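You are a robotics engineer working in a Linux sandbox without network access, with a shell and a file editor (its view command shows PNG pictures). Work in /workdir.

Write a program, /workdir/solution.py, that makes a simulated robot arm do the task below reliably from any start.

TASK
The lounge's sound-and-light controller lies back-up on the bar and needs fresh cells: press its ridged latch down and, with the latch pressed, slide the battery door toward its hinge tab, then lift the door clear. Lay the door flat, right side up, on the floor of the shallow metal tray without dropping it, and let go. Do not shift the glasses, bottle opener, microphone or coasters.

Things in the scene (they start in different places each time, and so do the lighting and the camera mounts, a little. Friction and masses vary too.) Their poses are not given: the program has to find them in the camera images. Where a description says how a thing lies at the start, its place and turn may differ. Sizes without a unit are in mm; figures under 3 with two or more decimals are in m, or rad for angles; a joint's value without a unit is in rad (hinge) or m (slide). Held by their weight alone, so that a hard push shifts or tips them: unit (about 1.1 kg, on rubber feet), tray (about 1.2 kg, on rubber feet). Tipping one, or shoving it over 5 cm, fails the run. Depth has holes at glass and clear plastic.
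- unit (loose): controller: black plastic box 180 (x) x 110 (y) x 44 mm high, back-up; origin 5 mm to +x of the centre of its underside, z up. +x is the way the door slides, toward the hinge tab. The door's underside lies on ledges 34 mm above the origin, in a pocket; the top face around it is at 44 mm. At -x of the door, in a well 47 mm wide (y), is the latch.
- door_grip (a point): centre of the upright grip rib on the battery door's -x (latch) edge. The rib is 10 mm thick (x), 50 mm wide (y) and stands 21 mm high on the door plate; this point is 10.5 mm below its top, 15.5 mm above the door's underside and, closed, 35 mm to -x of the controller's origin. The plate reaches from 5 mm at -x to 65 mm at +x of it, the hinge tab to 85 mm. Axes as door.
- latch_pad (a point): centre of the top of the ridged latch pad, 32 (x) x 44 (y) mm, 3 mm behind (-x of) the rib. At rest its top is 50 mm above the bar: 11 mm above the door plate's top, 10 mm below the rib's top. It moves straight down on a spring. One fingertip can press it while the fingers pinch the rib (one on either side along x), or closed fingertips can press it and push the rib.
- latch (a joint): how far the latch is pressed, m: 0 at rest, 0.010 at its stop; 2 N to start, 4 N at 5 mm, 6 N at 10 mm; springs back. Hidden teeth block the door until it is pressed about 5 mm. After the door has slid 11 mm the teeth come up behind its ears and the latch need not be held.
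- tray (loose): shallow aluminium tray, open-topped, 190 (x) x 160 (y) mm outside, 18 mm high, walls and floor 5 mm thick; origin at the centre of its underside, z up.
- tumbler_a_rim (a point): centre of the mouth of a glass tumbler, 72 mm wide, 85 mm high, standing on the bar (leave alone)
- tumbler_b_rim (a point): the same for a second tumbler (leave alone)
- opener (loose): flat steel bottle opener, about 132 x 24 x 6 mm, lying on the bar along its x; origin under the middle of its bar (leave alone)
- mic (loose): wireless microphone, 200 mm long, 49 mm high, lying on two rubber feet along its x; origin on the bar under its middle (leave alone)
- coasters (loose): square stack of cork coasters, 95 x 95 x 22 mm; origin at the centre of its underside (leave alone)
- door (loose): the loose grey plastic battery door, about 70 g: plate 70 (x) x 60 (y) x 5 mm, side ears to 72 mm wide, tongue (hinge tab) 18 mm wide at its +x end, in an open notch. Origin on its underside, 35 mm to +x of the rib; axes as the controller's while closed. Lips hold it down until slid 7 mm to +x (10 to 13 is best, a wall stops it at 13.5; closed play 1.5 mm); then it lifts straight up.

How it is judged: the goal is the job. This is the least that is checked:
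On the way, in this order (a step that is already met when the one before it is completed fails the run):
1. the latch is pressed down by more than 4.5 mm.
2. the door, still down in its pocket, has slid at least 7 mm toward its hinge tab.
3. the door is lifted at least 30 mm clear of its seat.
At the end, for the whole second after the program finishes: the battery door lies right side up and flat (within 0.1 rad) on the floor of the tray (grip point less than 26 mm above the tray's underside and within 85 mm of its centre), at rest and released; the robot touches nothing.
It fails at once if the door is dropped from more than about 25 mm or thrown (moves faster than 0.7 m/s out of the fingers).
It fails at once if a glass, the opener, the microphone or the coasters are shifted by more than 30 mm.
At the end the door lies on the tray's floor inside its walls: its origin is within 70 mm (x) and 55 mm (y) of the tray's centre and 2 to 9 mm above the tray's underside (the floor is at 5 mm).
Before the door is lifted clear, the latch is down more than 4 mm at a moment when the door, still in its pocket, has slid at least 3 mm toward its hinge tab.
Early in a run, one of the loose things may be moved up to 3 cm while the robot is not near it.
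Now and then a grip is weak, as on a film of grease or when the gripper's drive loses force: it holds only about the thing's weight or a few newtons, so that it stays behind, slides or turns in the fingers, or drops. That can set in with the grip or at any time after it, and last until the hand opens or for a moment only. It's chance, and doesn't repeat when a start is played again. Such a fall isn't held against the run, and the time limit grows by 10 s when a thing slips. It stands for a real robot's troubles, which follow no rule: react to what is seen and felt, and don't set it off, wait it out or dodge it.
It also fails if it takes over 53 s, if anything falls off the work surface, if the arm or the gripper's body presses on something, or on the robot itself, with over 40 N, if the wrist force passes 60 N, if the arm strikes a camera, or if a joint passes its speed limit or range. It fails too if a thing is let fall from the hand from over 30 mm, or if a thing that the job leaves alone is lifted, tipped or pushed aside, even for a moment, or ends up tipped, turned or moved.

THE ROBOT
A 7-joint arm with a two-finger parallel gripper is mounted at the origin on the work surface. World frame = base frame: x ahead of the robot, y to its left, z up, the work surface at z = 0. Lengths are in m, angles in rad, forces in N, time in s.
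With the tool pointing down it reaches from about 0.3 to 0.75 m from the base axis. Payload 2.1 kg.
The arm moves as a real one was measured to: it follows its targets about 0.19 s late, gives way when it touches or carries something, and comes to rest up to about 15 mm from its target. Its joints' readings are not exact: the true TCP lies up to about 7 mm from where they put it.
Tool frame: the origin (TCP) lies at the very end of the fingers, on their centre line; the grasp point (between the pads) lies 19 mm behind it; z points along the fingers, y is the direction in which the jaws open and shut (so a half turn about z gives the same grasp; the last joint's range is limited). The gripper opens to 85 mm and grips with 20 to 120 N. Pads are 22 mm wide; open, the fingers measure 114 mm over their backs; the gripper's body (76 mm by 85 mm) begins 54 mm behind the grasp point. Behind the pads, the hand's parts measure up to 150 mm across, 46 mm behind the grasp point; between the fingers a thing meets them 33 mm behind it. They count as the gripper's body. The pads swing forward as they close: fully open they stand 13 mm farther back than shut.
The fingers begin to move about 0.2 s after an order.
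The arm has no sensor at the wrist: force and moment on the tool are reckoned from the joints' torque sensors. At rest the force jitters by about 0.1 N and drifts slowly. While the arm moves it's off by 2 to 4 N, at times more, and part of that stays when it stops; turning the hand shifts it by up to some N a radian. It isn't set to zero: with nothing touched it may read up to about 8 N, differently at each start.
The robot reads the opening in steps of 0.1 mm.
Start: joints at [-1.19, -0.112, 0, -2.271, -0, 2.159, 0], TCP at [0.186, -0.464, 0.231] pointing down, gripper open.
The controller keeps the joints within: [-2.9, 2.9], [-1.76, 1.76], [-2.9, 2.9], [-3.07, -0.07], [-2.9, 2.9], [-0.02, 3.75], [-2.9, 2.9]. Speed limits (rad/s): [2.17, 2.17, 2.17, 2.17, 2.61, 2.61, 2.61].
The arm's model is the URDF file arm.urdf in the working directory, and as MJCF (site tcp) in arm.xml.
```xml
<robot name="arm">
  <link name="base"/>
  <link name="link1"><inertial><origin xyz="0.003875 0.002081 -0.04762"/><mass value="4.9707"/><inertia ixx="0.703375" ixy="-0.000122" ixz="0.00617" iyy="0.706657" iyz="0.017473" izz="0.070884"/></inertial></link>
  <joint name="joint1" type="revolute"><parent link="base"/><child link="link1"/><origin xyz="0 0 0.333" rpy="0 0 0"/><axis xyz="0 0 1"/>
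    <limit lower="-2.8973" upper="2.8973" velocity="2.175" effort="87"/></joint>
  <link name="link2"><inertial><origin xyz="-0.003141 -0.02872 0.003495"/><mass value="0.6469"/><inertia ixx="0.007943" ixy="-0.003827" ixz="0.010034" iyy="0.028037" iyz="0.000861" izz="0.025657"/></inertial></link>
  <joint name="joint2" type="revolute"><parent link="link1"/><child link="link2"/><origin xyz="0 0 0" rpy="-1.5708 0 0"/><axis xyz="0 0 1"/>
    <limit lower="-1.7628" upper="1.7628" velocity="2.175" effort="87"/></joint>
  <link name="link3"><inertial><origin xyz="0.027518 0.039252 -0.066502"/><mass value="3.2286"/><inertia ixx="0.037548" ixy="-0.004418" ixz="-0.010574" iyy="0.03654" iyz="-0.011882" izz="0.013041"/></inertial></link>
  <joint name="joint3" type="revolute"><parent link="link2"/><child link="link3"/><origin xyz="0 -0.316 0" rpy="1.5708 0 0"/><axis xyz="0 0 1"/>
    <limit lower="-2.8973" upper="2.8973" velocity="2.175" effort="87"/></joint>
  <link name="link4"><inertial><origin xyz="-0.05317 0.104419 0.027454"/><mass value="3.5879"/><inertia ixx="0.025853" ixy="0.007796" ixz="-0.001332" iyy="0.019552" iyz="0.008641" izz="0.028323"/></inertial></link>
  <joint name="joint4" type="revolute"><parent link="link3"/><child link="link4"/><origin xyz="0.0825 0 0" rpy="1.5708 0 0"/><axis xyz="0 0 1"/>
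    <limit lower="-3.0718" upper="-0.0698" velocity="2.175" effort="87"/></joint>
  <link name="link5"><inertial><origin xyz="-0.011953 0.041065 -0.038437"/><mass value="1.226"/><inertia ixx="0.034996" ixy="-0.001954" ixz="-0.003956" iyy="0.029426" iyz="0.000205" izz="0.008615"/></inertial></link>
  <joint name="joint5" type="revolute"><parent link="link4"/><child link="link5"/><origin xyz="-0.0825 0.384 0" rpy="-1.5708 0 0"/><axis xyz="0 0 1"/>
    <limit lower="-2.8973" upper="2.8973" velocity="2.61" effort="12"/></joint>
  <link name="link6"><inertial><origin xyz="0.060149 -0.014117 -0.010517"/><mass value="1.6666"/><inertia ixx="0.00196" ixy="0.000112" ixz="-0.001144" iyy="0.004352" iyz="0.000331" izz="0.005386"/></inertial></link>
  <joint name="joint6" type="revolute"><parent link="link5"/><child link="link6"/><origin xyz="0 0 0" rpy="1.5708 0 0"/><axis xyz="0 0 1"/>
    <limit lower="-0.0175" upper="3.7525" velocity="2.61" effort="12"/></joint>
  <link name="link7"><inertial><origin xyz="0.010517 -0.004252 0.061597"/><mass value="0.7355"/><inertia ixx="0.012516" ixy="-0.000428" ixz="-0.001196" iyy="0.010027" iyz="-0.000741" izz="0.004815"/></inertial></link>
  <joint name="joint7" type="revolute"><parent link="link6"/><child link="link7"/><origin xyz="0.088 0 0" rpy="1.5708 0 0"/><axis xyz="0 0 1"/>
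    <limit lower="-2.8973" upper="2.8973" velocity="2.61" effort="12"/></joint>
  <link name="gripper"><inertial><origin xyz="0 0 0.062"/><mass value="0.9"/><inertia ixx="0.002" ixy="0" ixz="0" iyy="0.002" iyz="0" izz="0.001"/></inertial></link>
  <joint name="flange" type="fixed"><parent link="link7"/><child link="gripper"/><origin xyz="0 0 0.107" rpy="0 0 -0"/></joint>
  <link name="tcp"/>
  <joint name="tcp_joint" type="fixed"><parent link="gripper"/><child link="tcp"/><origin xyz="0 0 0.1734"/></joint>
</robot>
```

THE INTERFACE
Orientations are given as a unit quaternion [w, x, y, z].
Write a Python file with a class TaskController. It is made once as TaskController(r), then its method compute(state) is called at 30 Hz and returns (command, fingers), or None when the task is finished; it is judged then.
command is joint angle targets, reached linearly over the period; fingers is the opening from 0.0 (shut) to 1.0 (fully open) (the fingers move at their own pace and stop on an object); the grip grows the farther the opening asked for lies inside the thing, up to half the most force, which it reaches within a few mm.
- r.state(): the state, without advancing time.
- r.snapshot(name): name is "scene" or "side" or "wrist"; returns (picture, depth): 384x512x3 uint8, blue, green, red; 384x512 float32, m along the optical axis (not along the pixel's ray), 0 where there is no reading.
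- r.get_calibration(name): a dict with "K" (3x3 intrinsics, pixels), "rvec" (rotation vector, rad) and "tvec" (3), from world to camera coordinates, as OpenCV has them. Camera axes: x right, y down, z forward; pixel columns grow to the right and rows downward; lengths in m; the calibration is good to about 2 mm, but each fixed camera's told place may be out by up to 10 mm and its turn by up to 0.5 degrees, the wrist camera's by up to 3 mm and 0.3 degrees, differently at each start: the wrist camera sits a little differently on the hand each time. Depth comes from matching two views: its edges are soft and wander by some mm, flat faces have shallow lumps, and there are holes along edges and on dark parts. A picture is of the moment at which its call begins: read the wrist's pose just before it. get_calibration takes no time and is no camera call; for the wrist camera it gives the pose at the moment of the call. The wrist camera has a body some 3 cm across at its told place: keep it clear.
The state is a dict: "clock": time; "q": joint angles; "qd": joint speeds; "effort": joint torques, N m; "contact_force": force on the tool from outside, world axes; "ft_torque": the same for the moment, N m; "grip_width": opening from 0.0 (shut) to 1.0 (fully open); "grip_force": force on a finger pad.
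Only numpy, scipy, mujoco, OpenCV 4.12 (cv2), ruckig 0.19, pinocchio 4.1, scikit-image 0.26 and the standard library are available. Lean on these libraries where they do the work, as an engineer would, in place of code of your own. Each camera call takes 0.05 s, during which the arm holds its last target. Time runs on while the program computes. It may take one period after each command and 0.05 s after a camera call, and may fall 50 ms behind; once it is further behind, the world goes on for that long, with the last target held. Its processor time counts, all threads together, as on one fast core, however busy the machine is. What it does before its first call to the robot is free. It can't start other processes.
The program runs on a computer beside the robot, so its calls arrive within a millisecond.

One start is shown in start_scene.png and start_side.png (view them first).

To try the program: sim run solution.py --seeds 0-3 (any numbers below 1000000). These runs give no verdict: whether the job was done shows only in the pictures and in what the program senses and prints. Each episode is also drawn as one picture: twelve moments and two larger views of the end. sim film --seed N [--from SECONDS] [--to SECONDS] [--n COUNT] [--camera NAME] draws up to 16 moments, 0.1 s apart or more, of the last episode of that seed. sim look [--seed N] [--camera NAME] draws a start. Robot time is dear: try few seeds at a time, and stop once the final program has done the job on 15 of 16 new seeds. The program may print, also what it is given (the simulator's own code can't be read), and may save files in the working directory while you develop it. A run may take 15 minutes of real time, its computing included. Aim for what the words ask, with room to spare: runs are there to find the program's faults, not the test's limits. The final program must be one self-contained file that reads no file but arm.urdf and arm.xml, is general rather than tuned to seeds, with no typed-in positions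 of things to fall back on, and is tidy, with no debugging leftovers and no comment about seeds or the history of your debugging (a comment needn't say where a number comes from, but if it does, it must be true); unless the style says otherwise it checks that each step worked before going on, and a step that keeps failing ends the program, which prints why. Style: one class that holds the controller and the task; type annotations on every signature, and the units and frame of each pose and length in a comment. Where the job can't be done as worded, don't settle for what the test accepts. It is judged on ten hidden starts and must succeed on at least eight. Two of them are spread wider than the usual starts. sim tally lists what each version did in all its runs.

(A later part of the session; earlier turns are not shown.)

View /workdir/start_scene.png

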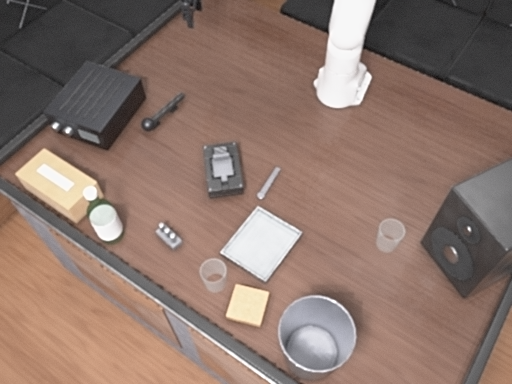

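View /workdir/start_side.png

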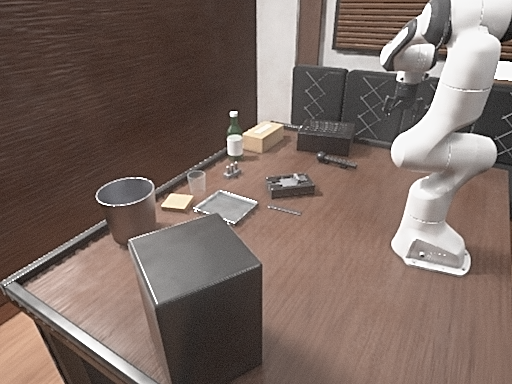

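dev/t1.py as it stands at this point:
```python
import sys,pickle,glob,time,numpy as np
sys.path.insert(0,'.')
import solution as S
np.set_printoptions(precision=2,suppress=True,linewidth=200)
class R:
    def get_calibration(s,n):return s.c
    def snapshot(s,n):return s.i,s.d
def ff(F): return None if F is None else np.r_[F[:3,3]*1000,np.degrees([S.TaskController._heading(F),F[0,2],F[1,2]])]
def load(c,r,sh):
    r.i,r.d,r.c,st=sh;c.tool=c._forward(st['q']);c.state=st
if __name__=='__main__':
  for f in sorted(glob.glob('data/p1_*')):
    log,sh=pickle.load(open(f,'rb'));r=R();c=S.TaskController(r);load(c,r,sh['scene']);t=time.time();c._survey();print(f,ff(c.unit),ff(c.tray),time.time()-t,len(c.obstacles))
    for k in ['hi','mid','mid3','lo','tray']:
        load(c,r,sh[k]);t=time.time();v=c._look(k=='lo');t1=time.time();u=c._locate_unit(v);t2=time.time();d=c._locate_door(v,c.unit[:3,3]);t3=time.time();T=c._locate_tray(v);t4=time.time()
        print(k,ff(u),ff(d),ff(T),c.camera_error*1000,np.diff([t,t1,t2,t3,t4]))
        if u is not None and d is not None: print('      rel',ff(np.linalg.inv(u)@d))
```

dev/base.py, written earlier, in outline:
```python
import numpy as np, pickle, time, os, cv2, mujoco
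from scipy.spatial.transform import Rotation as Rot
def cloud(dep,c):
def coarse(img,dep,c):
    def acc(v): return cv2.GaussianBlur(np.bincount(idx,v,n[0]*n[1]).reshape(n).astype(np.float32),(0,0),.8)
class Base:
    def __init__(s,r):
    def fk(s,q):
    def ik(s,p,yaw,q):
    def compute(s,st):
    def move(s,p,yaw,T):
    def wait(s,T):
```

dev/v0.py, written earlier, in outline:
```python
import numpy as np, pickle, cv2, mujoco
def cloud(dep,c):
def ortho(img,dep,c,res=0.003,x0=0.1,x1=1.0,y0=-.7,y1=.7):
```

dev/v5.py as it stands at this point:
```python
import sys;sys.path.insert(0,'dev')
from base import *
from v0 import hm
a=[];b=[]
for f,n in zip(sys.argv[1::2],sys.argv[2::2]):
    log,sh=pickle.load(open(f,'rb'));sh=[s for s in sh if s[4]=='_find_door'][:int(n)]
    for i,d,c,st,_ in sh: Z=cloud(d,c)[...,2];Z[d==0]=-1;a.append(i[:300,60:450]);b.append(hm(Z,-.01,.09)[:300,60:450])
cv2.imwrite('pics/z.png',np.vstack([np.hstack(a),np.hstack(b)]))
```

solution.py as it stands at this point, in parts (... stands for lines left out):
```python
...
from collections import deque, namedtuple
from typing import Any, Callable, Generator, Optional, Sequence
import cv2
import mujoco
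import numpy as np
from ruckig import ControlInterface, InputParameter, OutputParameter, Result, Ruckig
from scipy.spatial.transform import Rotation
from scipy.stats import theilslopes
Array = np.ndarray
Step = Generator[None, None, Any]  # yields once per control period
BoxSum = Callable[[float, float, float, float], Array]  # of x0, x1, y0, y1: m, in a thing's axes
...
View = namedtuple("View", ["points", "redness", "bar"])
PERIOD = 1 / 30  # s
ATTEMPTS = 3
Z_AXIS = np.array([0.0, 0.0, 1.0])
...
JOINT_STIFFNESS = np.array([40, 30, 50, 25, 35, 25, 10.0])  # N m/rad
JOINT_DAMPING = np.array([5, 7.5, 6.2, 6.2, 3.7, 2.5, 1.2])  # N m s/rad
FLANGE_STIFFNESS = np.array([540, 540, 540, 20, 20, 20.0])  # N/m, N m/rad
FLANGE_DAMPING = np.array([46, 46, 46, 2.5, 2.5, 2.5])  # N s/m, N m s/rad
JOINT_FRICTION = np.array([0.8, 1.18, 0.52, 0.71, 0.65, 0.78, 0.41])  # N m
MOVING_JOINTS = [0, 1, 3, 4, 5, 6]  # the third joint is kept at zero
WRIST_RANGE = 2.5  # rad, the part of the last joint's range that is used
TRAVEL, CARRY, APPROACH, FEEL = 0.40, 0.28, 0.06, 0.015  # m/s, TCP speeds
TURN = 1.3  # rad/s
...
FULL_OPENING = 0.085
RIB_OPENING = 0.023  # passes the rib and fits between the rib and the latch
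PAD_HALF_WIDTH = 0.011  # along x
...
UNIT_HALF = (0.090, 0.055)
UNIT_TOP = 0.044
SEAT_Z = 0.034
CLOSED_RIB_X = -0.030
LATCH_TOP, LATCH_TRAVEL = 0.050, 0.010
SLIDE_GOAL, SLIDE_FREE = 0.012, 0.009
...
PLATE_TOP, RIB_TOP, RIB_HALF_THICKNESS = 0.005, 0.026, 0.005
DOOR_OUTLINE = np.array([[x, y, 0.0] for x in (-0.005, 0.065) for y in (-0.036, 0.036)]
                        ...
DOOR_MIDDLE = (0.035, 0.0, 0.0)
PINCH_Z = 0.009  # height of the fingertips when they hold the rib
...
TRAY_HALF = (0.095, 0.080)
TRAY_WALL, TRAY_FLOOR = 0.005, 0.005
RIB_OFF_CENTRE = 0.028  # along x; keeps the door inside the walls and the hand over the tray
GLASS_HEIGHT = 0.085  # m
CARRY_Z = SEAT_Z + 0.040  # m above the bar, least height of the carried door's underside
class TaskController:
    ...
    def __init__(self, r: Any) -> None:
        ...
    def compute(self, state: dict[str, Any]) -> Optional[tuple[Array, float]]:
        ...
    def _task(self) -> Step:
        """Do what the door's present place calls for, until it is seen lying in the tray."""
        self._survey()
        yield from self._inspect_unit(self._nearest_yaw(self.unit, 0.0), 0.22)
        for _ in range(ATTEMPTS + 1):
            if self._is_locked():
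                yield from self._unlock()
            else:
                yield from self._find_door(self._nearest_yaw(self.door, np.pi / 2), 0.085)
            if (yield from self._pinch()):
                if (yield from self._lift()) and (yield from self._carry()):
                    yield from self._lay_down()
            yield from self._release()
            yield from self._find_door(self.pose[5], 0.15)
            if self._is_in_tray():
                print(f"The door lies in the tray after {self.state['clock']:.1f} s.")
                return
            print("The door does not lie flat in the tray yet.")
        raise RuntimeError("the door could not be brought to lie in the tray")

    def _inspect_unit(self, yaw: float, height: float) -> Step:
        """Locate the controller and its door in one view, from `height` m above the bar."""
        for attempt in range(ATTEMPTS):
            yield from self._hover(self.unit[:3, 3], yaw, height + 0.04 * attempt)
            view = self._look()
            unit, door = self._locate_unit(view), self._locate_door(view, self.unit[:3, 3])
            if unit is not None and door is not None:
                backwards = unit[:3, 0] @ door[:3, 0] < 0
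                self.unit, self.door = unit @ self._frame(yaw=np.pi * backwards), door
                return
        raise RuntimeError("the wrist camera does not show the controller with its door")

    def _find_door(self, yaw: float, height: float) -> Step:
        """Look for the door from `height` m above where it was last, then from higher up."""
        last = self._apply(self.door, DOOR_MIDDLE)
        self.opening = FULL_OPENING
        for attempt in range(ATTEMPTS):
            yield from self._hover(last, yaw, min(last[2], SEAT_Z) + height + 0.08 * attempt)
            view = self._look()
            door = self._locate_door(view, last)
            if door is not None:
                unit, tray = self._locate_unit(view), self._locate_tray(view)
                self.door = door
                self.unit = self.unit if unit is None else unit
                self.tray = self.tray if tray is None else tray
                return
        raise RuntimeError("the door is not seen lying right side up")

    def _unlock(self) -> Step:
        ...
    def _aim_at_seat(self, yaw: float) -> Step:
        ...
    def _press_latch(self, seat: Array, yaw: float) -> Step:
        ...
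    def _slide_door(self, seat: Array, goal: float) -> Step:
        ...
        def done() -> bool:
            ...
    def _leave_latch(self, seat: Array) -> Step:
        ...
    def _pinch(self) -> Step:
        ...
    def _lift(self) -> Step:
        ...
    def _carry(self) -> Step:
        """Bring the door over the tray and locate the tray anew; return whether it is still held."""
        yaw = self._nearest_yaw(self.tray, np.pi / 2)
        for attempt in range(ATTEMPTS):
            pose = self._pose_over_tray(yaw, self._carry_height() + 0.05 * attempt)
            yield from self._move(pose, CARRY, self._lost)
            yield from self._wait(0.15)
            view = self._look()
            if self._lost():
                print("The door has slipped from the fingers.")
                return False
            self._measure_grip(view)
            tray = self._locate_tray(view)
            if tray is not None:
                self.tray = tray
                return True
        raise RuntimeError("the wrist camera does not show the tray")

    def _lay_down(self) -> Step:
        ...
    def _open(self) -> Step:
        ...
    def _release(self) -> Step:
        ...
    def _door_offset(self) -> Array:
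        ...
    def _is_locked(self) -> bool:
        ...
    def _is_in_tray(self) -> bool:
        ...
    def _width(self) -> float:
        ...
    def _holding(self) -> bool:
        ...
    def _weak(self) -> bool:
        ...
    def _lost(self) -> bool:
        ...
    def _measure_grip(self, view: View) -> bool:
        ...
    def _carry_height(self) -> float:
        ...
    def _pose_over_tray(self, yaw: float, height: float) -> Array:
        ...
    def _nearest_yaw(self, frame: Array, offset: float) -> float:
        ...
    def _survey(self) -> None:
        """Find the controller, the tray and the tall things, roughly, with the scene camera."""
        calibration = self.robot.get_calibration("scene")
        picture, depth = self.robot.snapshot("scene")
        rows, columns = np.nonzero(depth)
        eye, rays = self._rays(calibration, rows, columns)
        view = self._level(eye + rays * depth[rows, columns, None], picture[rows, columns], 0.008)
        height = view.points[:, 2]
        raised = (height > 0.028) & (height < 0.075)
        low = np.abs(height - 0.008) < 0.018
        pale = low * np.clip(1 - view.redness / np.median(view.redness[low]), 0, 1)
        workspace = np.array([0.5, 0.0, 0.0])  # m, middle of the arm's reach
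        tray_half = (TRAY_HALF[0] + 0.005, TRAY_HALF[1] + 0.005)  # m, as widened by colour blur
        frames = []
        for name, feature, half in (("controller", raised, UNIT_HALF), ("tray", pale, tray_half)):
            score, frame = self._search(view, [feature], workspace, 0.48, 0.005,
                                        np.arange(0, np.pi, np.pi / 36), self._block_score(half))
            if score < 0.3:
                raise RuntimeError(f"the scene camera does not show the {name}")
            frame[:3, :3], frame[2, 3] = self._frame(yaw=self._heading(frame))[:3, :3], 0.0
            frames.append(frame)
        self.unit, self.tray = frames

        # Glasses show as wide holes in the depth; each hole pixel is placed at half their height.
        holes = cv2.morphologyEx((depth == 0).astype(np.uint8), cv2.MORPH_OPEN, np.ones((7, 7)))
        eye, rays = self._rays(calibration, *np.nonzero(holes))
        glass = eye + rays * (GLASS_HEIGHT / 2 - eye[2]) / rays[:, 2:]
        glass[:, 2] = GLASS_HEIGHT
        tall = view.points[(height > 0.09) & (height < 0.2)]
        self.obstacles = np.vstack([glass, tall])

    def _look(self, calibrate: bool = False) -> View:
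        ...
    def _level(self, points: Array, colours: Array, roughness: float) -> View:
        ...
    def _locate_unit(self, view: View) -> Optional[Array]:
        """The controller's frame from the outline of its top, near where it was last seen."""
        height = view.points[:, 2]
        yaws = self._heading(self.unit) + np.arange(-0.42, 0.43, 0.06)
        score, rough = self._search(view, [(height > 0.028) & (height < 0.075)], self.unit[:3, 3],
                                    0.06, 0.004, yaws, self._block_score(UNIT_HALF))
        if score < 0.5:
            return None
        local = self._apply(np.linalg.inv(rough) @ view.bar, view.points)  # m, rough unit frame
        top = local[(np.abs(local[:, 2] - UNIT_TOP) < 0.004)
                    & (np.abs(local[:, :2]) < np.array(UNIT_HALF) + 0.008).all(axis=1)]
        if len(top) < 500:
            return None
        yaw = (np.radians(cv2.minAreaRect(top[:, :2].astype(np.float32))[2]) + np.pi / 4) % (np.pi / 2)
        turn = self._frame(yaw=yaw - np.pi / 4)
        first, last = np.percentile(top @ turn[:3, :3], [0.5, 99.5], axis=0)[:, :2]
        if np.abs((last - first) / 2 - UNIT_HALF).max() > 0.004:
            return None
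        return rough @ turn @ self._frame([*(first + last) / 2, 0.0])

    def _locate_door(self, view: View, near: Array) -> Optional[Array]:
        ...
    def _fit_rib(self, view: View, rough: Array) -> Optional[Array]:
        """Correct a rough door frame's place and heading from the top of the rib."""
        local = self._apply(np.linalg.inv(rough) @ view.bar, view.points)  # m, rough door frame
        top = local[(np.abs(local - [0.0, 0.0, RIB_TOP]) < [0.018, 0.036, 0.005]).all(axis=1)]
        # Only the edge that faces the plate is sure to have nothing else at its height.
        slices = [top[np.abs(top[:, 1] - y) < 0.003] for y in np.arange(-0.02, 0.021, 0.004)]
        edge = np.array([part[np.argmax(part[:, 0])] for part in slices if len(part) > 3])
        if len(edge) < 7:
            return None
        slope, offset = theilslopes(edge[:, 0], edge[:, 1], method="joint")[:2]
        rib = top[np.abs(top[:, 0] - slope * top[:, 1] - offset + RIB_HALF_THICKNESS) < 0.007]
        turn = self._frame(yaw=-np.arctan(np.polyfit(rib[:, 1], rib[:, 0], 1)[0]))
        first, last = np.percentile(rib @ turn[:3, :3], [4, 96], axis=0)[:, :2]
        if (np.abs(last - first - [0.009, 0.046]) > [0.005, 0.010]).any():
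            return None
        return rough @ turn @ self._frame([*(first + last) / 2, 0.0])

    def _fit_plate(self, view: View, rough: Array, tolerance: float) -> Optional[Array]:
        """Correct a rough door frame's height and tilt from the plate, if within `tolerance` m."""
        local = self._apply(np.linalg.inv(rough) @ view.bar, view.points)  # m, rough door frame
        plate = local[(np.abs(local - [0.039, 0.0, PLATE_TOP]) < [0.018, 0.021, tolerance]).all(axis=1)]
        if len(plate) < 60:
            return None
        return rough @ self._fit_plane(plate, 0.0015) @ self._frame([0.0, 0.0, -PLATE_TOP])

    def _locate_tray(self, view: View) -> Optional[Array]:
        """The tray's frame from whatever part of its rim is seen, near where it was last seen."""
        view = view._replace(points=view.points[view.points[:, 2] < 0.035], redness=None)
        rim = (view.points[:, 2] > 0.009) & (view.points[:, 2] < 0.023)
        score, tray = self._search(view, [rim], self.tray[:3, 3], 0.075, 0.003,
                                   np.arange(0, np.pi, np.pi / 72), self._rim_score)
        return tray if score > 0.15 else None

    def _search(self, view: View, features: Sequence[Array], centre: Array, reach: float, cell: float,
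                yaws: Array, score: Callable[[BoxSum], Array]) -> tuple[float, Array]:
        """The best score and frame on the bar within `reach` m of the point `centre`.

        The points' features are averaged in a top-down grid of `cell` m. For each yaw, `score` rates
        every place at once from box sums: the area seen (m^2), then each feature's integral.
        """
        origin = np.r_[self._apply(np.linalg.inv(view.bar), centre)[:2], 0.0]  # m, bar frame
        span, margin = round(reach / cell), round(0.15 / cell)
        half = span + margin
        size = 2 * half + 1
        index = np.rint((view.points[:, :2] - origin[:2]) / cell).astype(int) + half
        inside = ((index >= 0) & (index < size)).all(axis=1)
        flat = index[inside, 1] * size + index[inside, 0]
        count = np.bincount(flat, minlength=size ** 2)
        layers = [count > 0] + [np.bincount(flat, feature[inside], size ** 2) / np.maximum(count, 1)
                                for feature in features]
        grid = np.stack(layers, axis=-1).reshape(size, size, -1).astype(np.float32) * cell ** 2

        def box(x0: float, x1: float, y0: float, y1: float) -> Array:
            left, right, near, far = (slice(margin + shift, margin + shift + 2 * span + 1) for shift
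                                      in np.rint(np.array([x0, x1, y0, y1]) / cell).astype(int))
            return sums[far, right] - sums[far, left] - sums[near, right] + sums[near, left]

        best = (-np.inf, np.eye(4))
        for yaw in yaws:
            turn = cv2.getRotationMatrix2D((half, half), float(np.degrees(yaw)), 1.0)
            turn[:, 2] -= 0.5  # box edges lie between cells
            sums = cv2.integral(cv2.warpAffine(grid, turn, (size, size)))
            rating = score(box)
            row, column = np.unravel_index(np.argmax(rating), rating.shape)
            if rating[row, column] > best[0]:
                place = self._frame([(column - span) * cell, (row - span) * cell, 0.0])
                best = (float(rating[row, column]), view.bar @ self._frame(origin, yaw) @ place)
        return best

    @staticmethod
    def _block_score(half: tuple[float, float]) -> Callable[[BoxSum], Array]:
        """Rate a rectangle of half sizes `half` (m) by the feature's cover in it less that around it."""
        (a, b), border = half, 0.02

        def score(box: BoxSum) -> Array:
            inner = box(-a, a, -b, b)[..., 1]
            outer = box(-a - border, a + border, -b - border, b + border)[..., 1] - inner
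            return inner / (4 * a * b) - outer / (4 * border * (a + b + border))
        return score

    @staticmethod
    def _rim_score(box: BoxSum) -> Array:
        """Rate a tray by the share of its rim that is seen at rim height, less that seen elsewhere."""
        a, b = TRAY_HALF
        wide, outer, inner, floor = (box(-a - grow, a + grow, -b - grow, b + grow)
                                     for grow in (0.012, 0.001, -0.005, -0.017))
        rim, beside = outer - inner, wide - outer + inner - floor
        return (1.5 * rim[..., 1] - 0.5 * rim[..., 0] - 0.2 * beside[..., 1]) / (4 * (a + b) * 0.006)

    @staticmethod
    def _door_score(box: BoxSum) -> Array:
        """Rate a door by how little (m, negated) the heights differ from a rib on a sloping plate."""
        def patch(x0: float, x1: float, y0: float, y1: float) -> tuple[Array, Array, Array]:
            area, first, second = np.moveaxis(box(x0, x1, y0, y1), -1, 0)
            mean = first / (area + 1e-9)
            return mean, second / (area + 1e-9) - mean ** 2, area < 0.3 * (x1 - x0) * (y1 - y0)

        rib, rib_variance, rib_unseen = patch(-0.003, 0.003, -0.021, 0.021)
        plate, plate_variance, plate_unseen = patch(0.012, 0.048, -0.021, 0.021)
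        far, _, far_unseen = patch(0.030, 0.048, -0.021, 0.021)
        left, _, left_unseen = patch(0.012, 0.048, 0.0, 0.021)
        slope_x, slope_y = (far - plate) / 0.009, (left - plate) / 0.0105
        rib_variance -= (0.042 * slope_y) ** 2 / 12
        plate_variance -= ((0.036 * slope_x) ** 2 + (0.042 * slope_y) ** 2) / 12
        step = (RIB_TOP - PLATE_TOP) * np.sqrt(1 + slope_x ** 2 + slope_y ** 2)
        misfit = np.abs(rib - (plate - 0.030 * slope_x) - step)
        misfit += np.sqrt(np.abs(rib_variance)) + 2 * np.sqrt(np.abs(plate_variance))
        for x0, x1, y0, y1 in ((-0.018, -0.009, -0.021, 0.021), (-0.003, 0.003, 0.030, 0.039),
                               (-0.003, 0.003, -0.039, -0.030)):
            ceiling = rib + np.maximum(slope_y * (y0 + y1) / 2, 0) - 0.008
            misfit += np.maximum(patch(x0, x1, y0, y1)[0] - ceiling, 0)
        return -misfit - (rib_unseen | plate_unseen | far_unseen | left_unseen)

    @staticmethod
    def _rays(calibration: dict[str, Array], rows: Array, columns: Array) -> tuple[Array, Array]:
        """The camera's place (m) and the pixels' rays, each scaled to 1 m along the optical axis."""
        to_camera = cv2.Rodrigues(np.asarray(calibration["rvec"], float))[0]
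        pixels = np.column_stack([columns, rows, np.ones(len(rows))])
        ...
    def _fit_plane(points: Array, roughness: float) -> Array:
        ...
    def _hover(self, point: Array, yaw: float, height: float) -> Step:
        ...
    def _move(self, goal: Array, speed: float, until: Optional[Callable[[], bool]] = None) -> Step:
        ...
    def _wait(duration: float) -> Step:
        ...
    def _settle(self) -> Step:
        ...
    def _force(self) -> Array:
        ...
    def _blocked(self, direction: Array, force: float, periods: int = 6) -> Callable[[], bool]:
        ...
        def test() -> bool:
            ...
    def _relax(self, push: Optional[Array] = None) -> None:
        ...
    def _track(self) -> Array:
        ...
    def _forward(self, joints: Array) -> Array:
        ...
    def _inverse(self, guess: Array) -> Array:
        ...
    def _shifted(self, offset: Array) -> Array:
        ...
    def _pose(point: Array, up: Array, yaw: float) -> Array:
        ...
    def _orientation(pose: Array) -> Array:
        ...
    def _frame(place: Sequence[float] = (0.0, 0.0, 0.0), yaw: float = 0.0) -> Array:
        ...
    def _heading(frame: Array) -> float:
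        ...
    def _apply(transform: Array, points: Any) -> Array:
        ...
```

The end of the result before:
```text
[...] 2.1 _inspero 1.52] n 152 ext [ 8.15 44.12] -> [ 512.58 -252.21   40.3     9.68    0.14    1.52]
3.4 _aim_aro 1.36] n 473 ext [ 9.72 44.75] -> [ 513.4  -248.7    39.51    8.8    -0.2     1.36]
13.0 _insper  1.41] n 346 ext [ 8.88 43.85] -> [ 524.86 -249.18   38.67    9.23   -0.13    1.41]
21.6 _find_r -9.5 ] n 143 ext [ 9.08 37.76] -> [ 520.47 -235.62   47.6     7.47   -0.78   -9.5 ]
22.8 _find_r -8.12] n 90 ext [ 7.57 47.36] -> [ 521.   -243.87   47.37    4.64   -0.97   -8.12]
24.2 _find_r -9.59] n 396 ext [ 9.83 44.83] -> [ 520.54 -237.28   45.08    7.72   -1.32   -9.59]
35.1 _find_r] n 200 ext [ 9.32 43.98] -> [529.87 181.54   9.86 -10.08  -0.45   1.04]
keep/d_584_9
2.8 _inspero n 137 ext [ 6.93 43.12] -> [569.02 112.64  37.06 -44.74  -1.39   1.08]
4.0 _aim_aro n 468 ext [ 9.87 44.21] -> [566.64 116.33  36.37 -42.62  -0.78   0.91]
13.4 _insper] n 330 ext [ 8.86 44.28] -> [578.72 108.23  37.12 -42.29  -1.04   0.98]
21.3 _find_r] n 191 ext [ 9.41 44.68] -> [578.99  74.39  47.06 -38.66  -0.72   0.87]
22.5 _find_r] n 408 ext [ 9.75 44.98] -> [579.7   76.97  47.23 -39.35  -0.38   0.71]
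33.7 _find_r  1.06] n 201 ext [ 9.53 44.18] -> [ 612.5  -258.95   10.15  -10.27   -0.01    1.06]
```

```bash
cd /workdir; sed -i 's/< \[0.018, 0.036, 0.005\]/< [0.018, 0.033, 0.005]/; s/> \[0.005, 0.010\]/> [0.005, 0.013]/' solution.py
cat > dev/probe2.py <<'E'
import pickle,zlib
class TaskController:
    def __init__(s,r): s.r=r
    def compute(s,st):
        c=s.r.get_calibration('scene');i,d=s.r.snapshot('scene');pickle.dump((i,d,c),open(f'/workdir/data/s_{zlib.crc32(i.tobytes())}.pkl','wb'))
E
sim run dev/probe2.py --seeds 100-123 | tail -1
cat > dev/t5.py <<'E'
from t1 import *
import cv2
o=[]
for f in sorted(glob.glob('data/s_*')):
    i,de,cal=pickle.load(open(f,'rb'));r=R();c=S.TaskController(r);r.i,r.d,r.c=i,de,cal;sc=[]
    def se(view,feat,*a):
        b=S.TaskController._search(c,view,feat,*a)
        loc=c._apply(np.linalg.inv(b[1])@view.bar,view.points);far=~((abs(loc[:,0])<.11)&(abs(loc[:,1])<.095))
        b2=S.TaskController._search(c,view,[feat[0]*far],*a);sc.extend([b[0],b2[0]]);return b
    c._search=se;c._survey();c.door=c.unit@c._frame([-.03,0,0]);print(np.array(sc),ff(c.unit)[[0,1,3]],ff(c.tray)[[0,1,3]],round(c._carry_height(),3))
    im=i.copy()
    for F,h,z in((c.tray,(.095,.08,0),.015),(c.unit,(.09,.055,0),.044)):
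        P=c._apply(F,np.array([[-1,-1,0],[1,-1,0],[1,1,0],[-1,1,0]])*h+[0,0,z]);uv=cv2.projectPoints(P,cal['rvec'],cal['tvec'],cal['K'],None)[0]
        cv2.polylines(im,[uv.round().astype(np.int32)],True,(0,0,255))
    o.append(im[70:340,110:430])
cv2.imwrite('pics/z.png',np.vstack([np.hstack(o[k:k+6]) for k in range(0,24,6)]))
E
python dev/t5.py
```

View /workdir/pics/z.png

```text
24 run
[0.81 0.15 0.7  0.36] [469.24 116.96 165.  ] [ 385.59 -191.12   15.  ] 0.074
[0.83 0.11 0.78 0.38] [496.47 109.59  45.  ] [ 470.   -105.01    0.  ] 0.074
[0.71 0.14 0.79 0.35] [ 495.88 -241.25  145.  ] [489.55 199.86 170.  ] 0.074
[0.83 0.11 0.77 0.41] [481.59  63.11  25.  ] [ 461.2  -258.91   20.  ] 0.074
[0.82 0.11 0.79 0.36] [480.09 -55.     0.  ] [548.96 129.75   5.  ] 0.074
[0.79 0.12 0.48 0.37] [483.63  72.49 145.  ] [ 492.1 -205.1  175. ] 0.074
[0.83 0.12 0.36 0.24] [561.48  64.94  20.  ] [869.44 379.23 175.  ] 0.183
[0.83 0.17 0.78 0.35] [604.53 140.49 145.  ] [ 483.65 -254.41  165.  ] 0.074
[0.77 0.11 0.7  0.37] [ 458.58 -168.26   30.  ] [575.84  63.62 175.  ] 0.074
[0.79 0.14 0.8  0.37] [616.71 -86.01  10.  ] [527.39 198.4  175.  ] 0.074
[0.85 0.16 0.72 0.36] [514.12 219.62 155.  ] [ 444.99 -249.96    0.  ] 0.074
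[0.85 0.12 0.78 0.38] [485.01 210.    -0.  ] [ 540.01 -105.     -0.  ] 0.074
[0.75 0.14 0.78 0.37] [ 530.02 -100.     -0.  ] [596.15 170.91 170.  ] 0.074
[0.77 0.11 0.76 0.4 ] [584.62 155.82 130.  ] [ 432.25 -125.16  170.  ] 0.074
[0.73 0.12 0.79 0.4 ] [ 589.19 -305.52  150.  ] [497.48 221.91  15.  ] 0.074
[0.81 0.13 0.62 0.39] [518.65  46.39  15.  ] [ 581.59 -157.72  175.  ] 0.074
[0.83 0.14 0.77 0.37] [589.52  97.02  10.  ] [ 480.63 -225.05  170.  ] 0.074
[0.75 0.16 0.78 0.36] [ 431.32 -264.49   20.  ] [445.02 184.95   0.  ] 0.074
[0.81 0.12 0.73 0.37] [498.39 190.59   5.  ] [ 608.59 -250.41  175.  ] 0.074
[0.81 0.12 0.83 0.38] [646.91  97.19 130.  ] [ 624.21 -173.75   15.  ] 0.074
[0.79 0.09 0.64 0.34] [ 520.93 -125.76   35.  ] [427.99 249.66   5.  ] 0.074
[0.82 0.12 0.79 0.37] [549.17  35.16 150.  ] [ 563.82 -244.83  165.  ] 0.074
[0.73 0.15 0.4  0.39] [ 495.22 -290.89  160.  ] [465.   130.01  -0.  ] 0.074
[0.83 0.12 0.78 0.38] [516.66 197.41 165.  ] [ 640.4  -288.33  175.  ] 0.074
```

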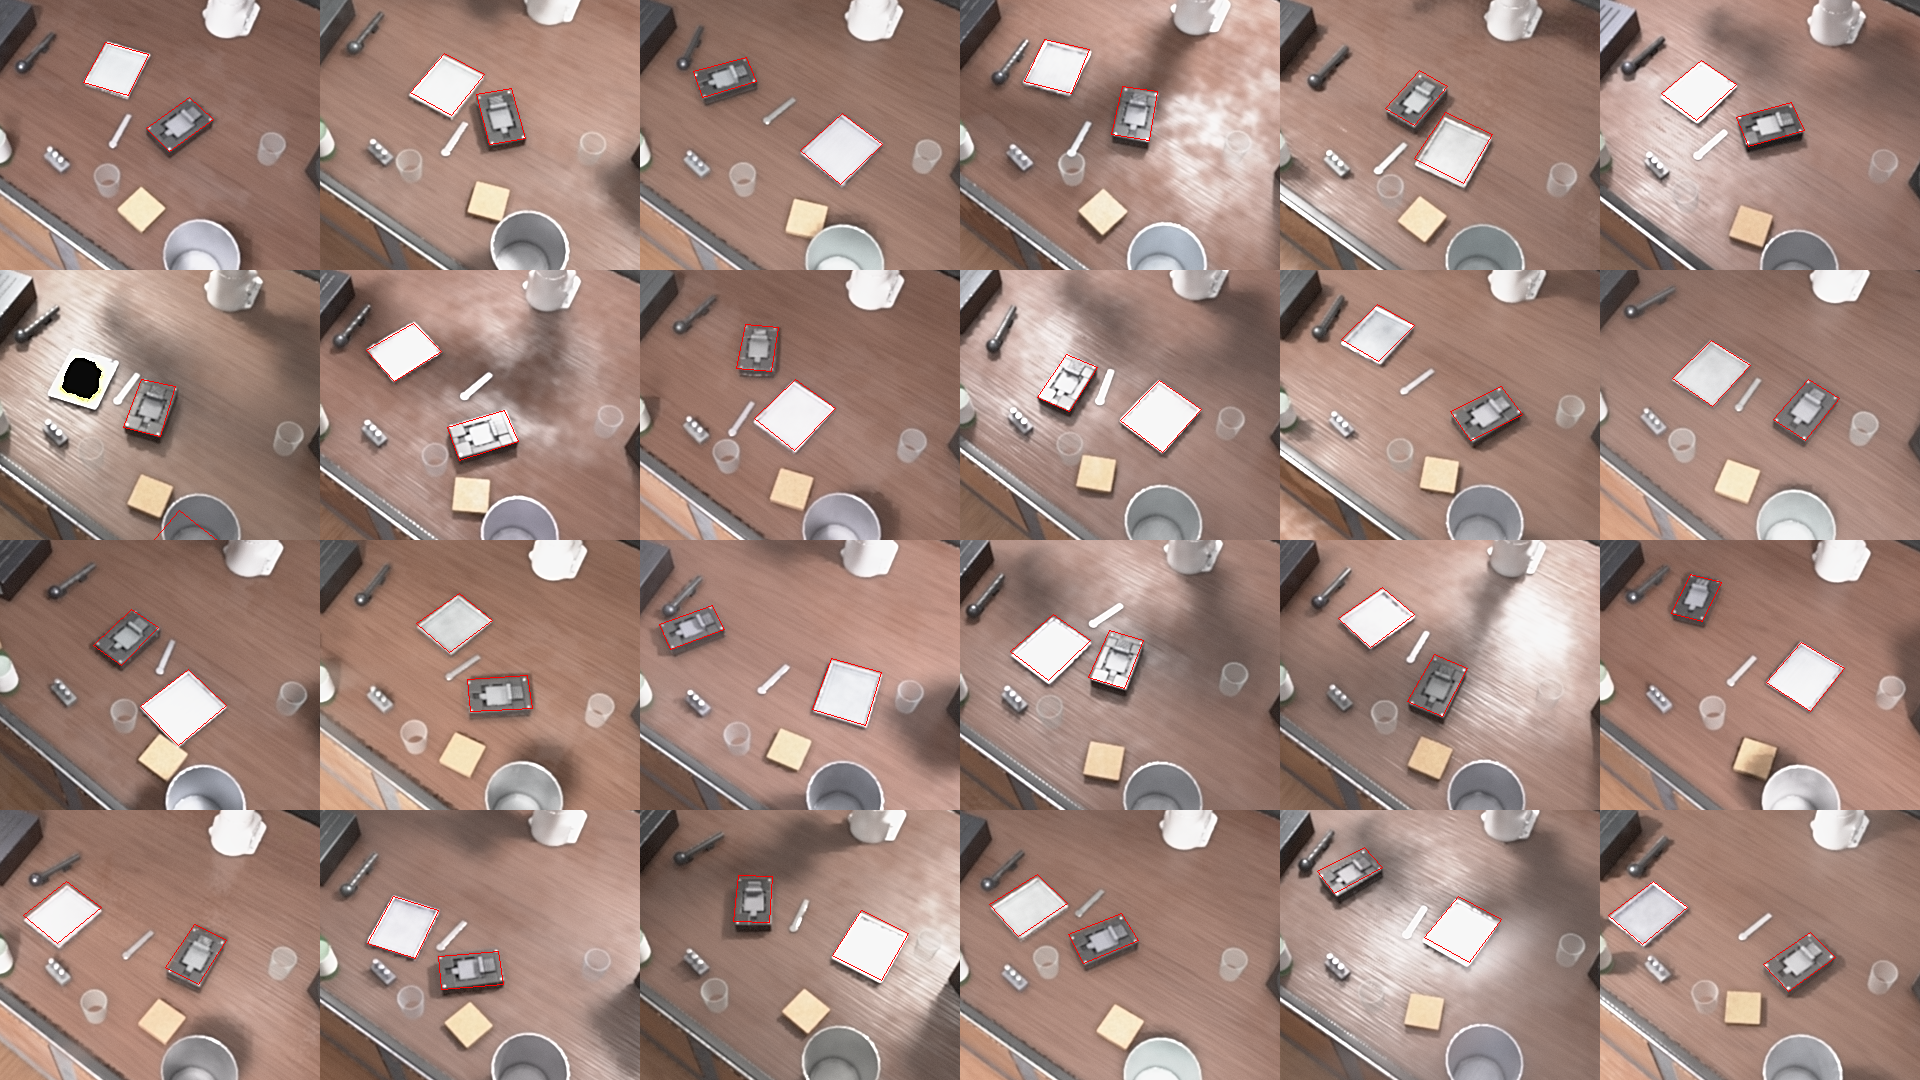

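```bash
cd /workdir; cat > dev/v6.py <<'E'
import sys;sys.path.insert(0,'dev')
from base import *
from v0 import hm
import glob
fs=sorted(glob.glob('data/s_*'));o=[]
for k in(6,22,9):
    i,d,c=pickle.load(open(fs[k],'rb'));Z=cloud(d,c)[...,2];Z[d==0]=-1;o.append(np.vstack([i,hm(Z,-.02,.06)]))
cv2.imwrite('pics/z.png',np.hstack(o))
E
python dev/v6.py
```

View /workdir/pics/z.png

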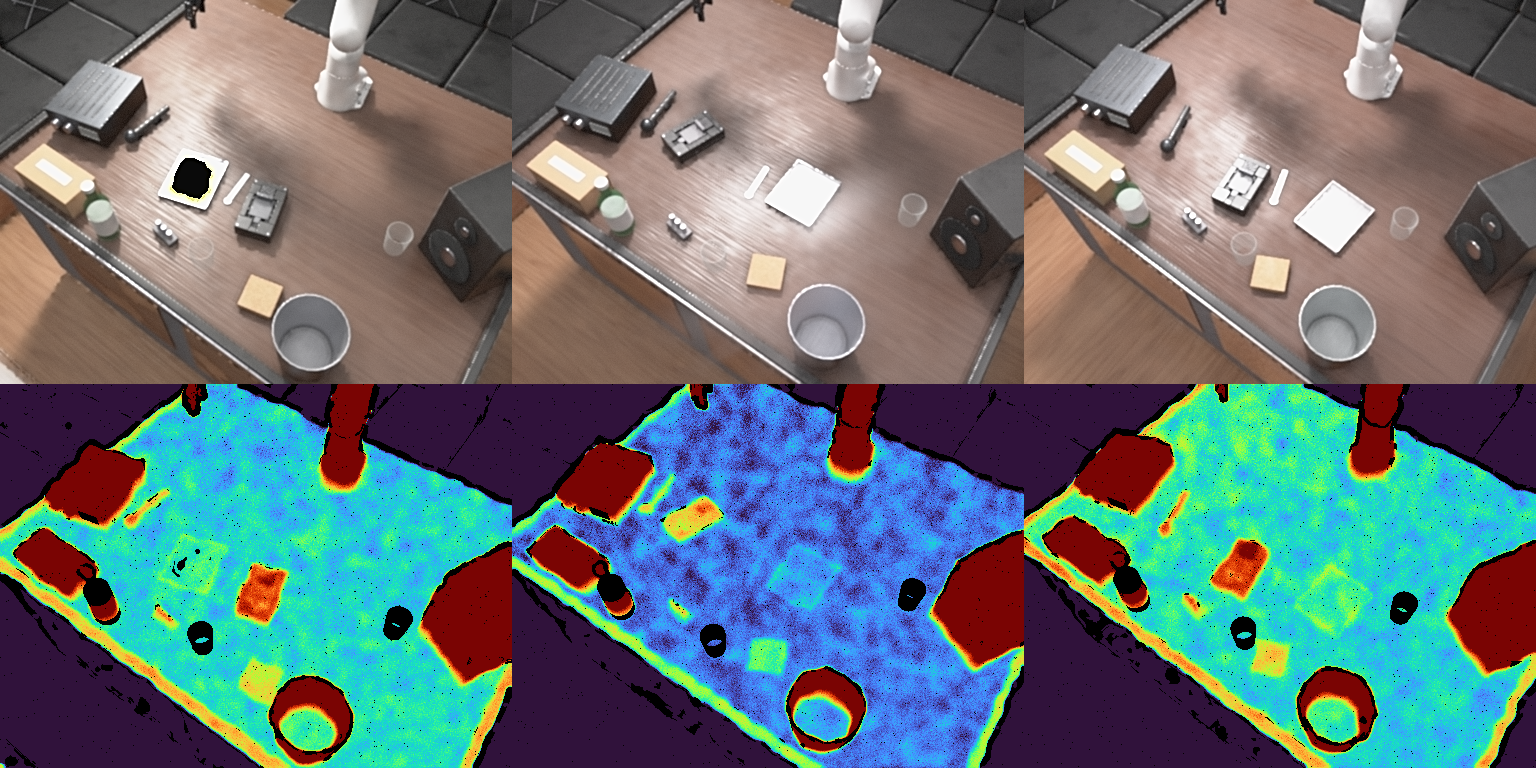

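```bash
cd /workdir; python - <<'E'
s=open('solution.py').read()
def rep(a,b):
    global s
    assert s.count(a)==1,a
    s=s.replace(a,b)
def between(a,b,new):
    global s
    i=s.index(a);j=s.index(b,i);s=s[:i]+new+s[j:]
between("        workspace = np.array([0.5","\n        # Glasses show",'''        workspace, yaws = np.array([0.5, 0.0, 0.0]), np.arange(0, np.pi, np.pi / 36)  # m, rad
        score, unit = self._search(view, [raised], workspace, 0.48, 0.005, yaws, self._unit_score)
        if score < 0.4:
            raise RuntimeError("the scene camera does not show the controller")
        _, tray = self._search(view, [pale, np.clip(height, -0.02, 0.025), np.abs(height) > 0.04],
                               workspace, 0.48, 0.005, yaws, self._distant_tray_score)
        self.unit, self.tray = (self._frame([*frame[:2, 3], 0.0], self._heading(frame))
                                for frame in (unit, tray))
''')
rep("0.06, 0.004, yaws, self._block_score(UNIT_HALF))","0.06, 0.004, yaws, self._unit_score)")
between("    @staticmethod\n    def _block_score","    @staticmethod\n    def _door_score",'''    @staticmethod
    def _band(box: BoxSum, half: tuple[float, float], inner: Optional[float], outer: float) -> Array:
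        """Box sums per area between two outlines grown by `inner` and `outer` m from a rectangle.

        The rectangle has the half sizes `half` (m); with no `inner`, the band is filled.
        """
        def within(grow: float) -> tuple[Array, float]:
            a, b = half[0] + grow, half[1] + grow
            return box(-a, a, -b, b), 4 * a * b

        sums, area = within(outer)
        hole_sums, hole_area = (0.0, 0.0) if inner is None else within(inner)
        return np.moveaxis((sums - hole_sums) / (area - hole_area), -1, 0)

    def _unit_score(self, box: BoxSum) -> Array:
        """Rate a controller by the raised share of its footprint less that of its surroundings."""
        return self._band(box, UNIT_HALF, None, 0.0)[1] - self._band(box, UNIT_HALF, 0.0, 0.02)[1]

    def _distant_tray_score(self, box: BoxSum) -> Array:
        """Rate a tray by being paler than the wood around it, rimmed, and free of tall things."""
        _, pale, _, tall = self._band(box, TRAY_HALF, None, 0.005)
        rim, floor, around = (self._band(box, TRAY_HALF, *band)
                              for band in ((-0.01, 0.0), (-0.035, -0.015), (0.005, 0.025)))
        rim_z, floor_z, around_z = (band[2] / np.maximum(band[0], 0.5) for band in (rim, floor, around))
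        return pale - around[1] + 60 * (rim_z - np.maximum(floor_z, around_z)) - 3 * tall

    def _rim_score(self, box: BoxSum) -> Array:
        """Rate a tray by the share of its rim that is seen at rim height, less that seen otherwise."""
        seen, rim = self._band(box, TRAY_HALF, -TRAY_WALL, 0.001)
        beside = self._band(box, TRAY_HALF, -0.017, -TRAY_WALL)[1] + self._band(box, TRAY_HALF, 0.001, 0.012)[1]
        return 1.5 * rim - 0.5 * seen - 0.4 * beside

''')
between("    def _locate_tray","    def _search",'''    def _locate_tray(self, view: View, near: Array, reach: float = 0.075) -> Optional[Array]:
        """The tray's frame, within `reach` m of the point `near`, from what is seen of its rim."""
        view = view._replace(points=view.points[view.points[:, 2] < 0.035], redness=None)
        rim = (view.points[:, 2] > 0.009) & (view.points[:, 2] < 0.023)
        score, tray = self._search(view, [rim], near, reach, 0.003,
                                   np.arange(0, np.pi, np.pi / 72), self._rim_score)
        return tray if score > 0.25 else None

''')
rep("self._locate_unit(view), self._locate_tray(view)","self._locate_unit(view), self._locate_tray(view, self.tray[:3, 3])")
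rep("            tray = self._locate_tray(view)\n","            tray = self._locate_tray(view, self.tray[:3, 3])\n")
rep("""        self._survey()
""","""        self._survey()
        yield from self._inspect_tray()
""")
rep("    def _inspect_unit(",'''    def _inspect_tray(self) -> Step:
        """Confirm the tray with the wrist camera; if it is not there, sweep the arm's reach for it."""
        sweep = [0.55 * np.array([np.cos(a), np.sin(a), 0.0]) for a in (-0.6, -0.2, 0.2, 0.6)]  # m
        for spot in [self.tray[:3, 3], *sweep]:
            if not 0.3 < np.linalg.norm(spot) < 0.78:
                continue
            yield from self._hover(spot, np.arctan2(spot[1], spot[0]), 0.24)
            tray = self._locate_tray(self._look(), spot, 0.18)
            if tray is not None:
                self.tray = tray
                return
        raise RuntimeError("the tray is not found")

    def _inspect_unit(''')
open('solution.py','w').write(s)
s=open('dev/dbg.txt').read().replace("'_inspect_unit _find","'_inspect_tray _inspect_unit _find");open('dev/dbg.txt','w').write(s)
s=open('dev/t5.py').read().replace("[feat[0]*far]","[feat[0]*far]+[f*far for f in feat[1:]]");open('dev/t5.py','w').write(s)
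E
python dev/t5.py
cat > dev/t6.py <<'E'
from t1 import *
for f in sorted(glob.glob('keep/d_*')):
    log,sh=pickle.load(open(f,'rb'));r=R();c=S.TaskController(r);print(f)
    def se(*a):
        o=S.TaskController._search(c,*a);print('  ',round(o[0],2),end=' ');return o
    c._search=se
    for s in sh[1:]:
        load(c,r,s[:4]);v=c._look();t=time.time();d=c._locate_tray(v,c.tool[:3,3],.18);print(s[4],ff(d),round(time.time()-t,2))
E
python dev/t6.py
```

```text
[0.81 0.15 0.96 0.34] [469.24 116.96 165.  ] [ 390.42 -189.82   15.  ] 0.074
[0.83 0.11 0.96 0.46] [496.47 109.59  45.  ] [ 475.   -105.01    0.  ] 0.074
[0.71 0.14 1.03 0.46] [ 495.88 -241.25  145.  ] [489.55 199.86 170.  ] 0.074
[0.83 0.11 0.88 0.42] [481.59  63.11  25.  ] [ 465.52 -257.73   15.  ] 0.074
[0.82 0.11 0.98 0.41] [480.09 -55.     0.  ] [553.11 131.2   10.  ] 0.074
[0.79 0.12 0.6  0.4 ] [483.63  72.49 145.  ] [ 497.51 -200.56  175.  ] 0.074
[0.83 0.12 0.38 0.34] [561.48  64.94  20.  ] [ 582.48 -182.82   20.  ] 0.074
[0.83 0.17 0.99 0.36] [604.53 140.49 145.  ] [ 483.65 -254.41  165.  ] 0.074
[0.77 0.11 0.86 0.29] [ 458.58 -168.26   30.  ] [575.84  63.62 175.  ] 0.074
[0.79 0.14 0.98 0.37] [616.71 -86.01  10.  ] [527.39 198.4  175.  ] 0.074
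[0.85 0.16 0.82 0.41] [514.12 219.62 155.  ] [ 449.99 -249.96    0.  ] 0.074
[0.85 0.12 0.94 0.34] [485.01 210.    -0.  ] [ 545.01 -105.     -0.  ] 0.074
[0.75 0.14 0.96 0.46] [ 530.02 -100.     -0.  ] [601.08 170.04 170.  ] 0.074
[0.77 0.11 0.94 0.42] [584.62 155.82 130.  ] [ 432.25 -125.16  170.  ] 0.074
[0.73 0.12 0.92 0.44] [ 589.19 -305.52  150.  ] [501.02 228.04  15.  ] 0.074
[0.81 0.13 0.78 0.38] [518.65  46.39  15.  ] [ 586.57 -158.16  175.  ] 0.074
[0.83 0.14 0.92 0.49] [589.52  97.02  10.  ] [ 481.5  -220.13  170.  ] 0.074
[0.75 0.16 0.9  0.36] [ 431.32 -264.49   20.  ] [450.02 184.95   0.  ] 0.074
[0.81 0.12 0.86 0.45] [498.39 190.59   5.  ] [ 609.03 -245.43  175.  ] 0.074
[0.81 0.12 0.97 0.29] [646.91  97.19 130.  ] [ 629.04 -172.45   15.  ] 0.074
[0.79 0.09 0.87 0.37] [ 520.93 -125.76   35.  ] [432.97 250.1    5.  ] 0.074
[0.82 0.12 0.89 0.37] [549.17  35.16 150.  ] [ 569.94 -241.29  165.  ] 0.074
[0.73 0.15 0.57 0.37] [ 495.22 -290.89  160.  ] [470.   130.01  -0.  ] 0.074
[0.83 0.12 0.98 0.37] [516.66 197.41 165.  ] [ 640.4  -288.33  175.  ] 0.074
keep/d_415_-245.pkl
   -0.04 _inspect_unit None 0.05
   0.01 _aim_at_seat None 0.05
   0.04 _inspect_unit None 0.05
   0.03 _lift None 0.05
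   0.01 _carry None 0.05
   0.02 _find_door None 0.05
   0.01 _find_door None 0.05
   0.01 _find_door None 0.05
   -0.02 _find_door None 0.05
   -0.04 _find_door None 0.05
keep/d_435_-267.pkl
   -0.04 _inspect_unit None 0.05
   0.01 _aim_at_seat None 0.05
   0.02 _inspect_unit None 0.05
   0.03 _lift None 0.05
   0.0 _carry None 0.05
   -0.01 _find_door None 0.05
   0.01 _find_door None 0.05
   0.03 _lift None 0.05
   0.49 _carry [514.82 268.91   2.34 165.    -1.     0.54] 0.05
   0.71 _find_door [515.88 265.76   1.91 165.    -1.04   0.75] 0.05
keep/d_474_234.pkl
   -0.05 _inspect_unit None 0.05
   0.01 _aim_at_seat None 0.05
   0.03 _inspect_unit None 0.05
   0.04 _lift None 0.05
   0.43 _carry [612.25 -58.33   6.34 175.    -0.53   0.8 ] 0.05
   0.41 _find_door [614.15 -63.39   8.71 175.01  -0.72   0.92] 0.05
   0.21 _find_door None 0.05
   0.22 _lift None 0.05
   0.47 _carry [610.79 -60.96   6.28 175.    -0.53   0.84] 0.05
   0.68 _find_door [611.29 -62.92   6.9  175.01  -0.58   1.02] 0.05
keep/d_541_-242.pkl
   -0.03 _inspect_unit None 0.05
   0.01 _aim_at_seat None 0.05
   0.03 _inspect_unit None 0.05
   0.05 _lift None 0.05
   0.01 _carry None 0.05
   0.01 _find_door None 0.05
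   0.01 _find_door None 0.05
   0.01 _find_door None 0.05
   0.04 _lift None 0.05
   0.45 _carry [553.65 179.2    5.85 170.    -0.77   0.67] 0.05
   0.65 _find_door [553.69 175.23   4.71 170.01  -0.75   0.97] 0.05
keep/d_584_99.pkl
   -0.02 _inspect_unit None 0.05
   0.06 _aim_at_seat None 0.05
   0.02 _inspect_unit None 0.05
   0.06 _lift None 0.05
   0.14 _carry None 0.05
   0.03 _find_door None 0.05
   0.04 _find_door None 0.05
   0.03 _lift None 0.05
   0.41 _carry [ 637.39 -261.21    3.86  170.     -0.2     1.02] 0.05
   0.6 _find_door [ 637.15 -265.65    5.2   170.     -0.19    1.23] 0.05
```

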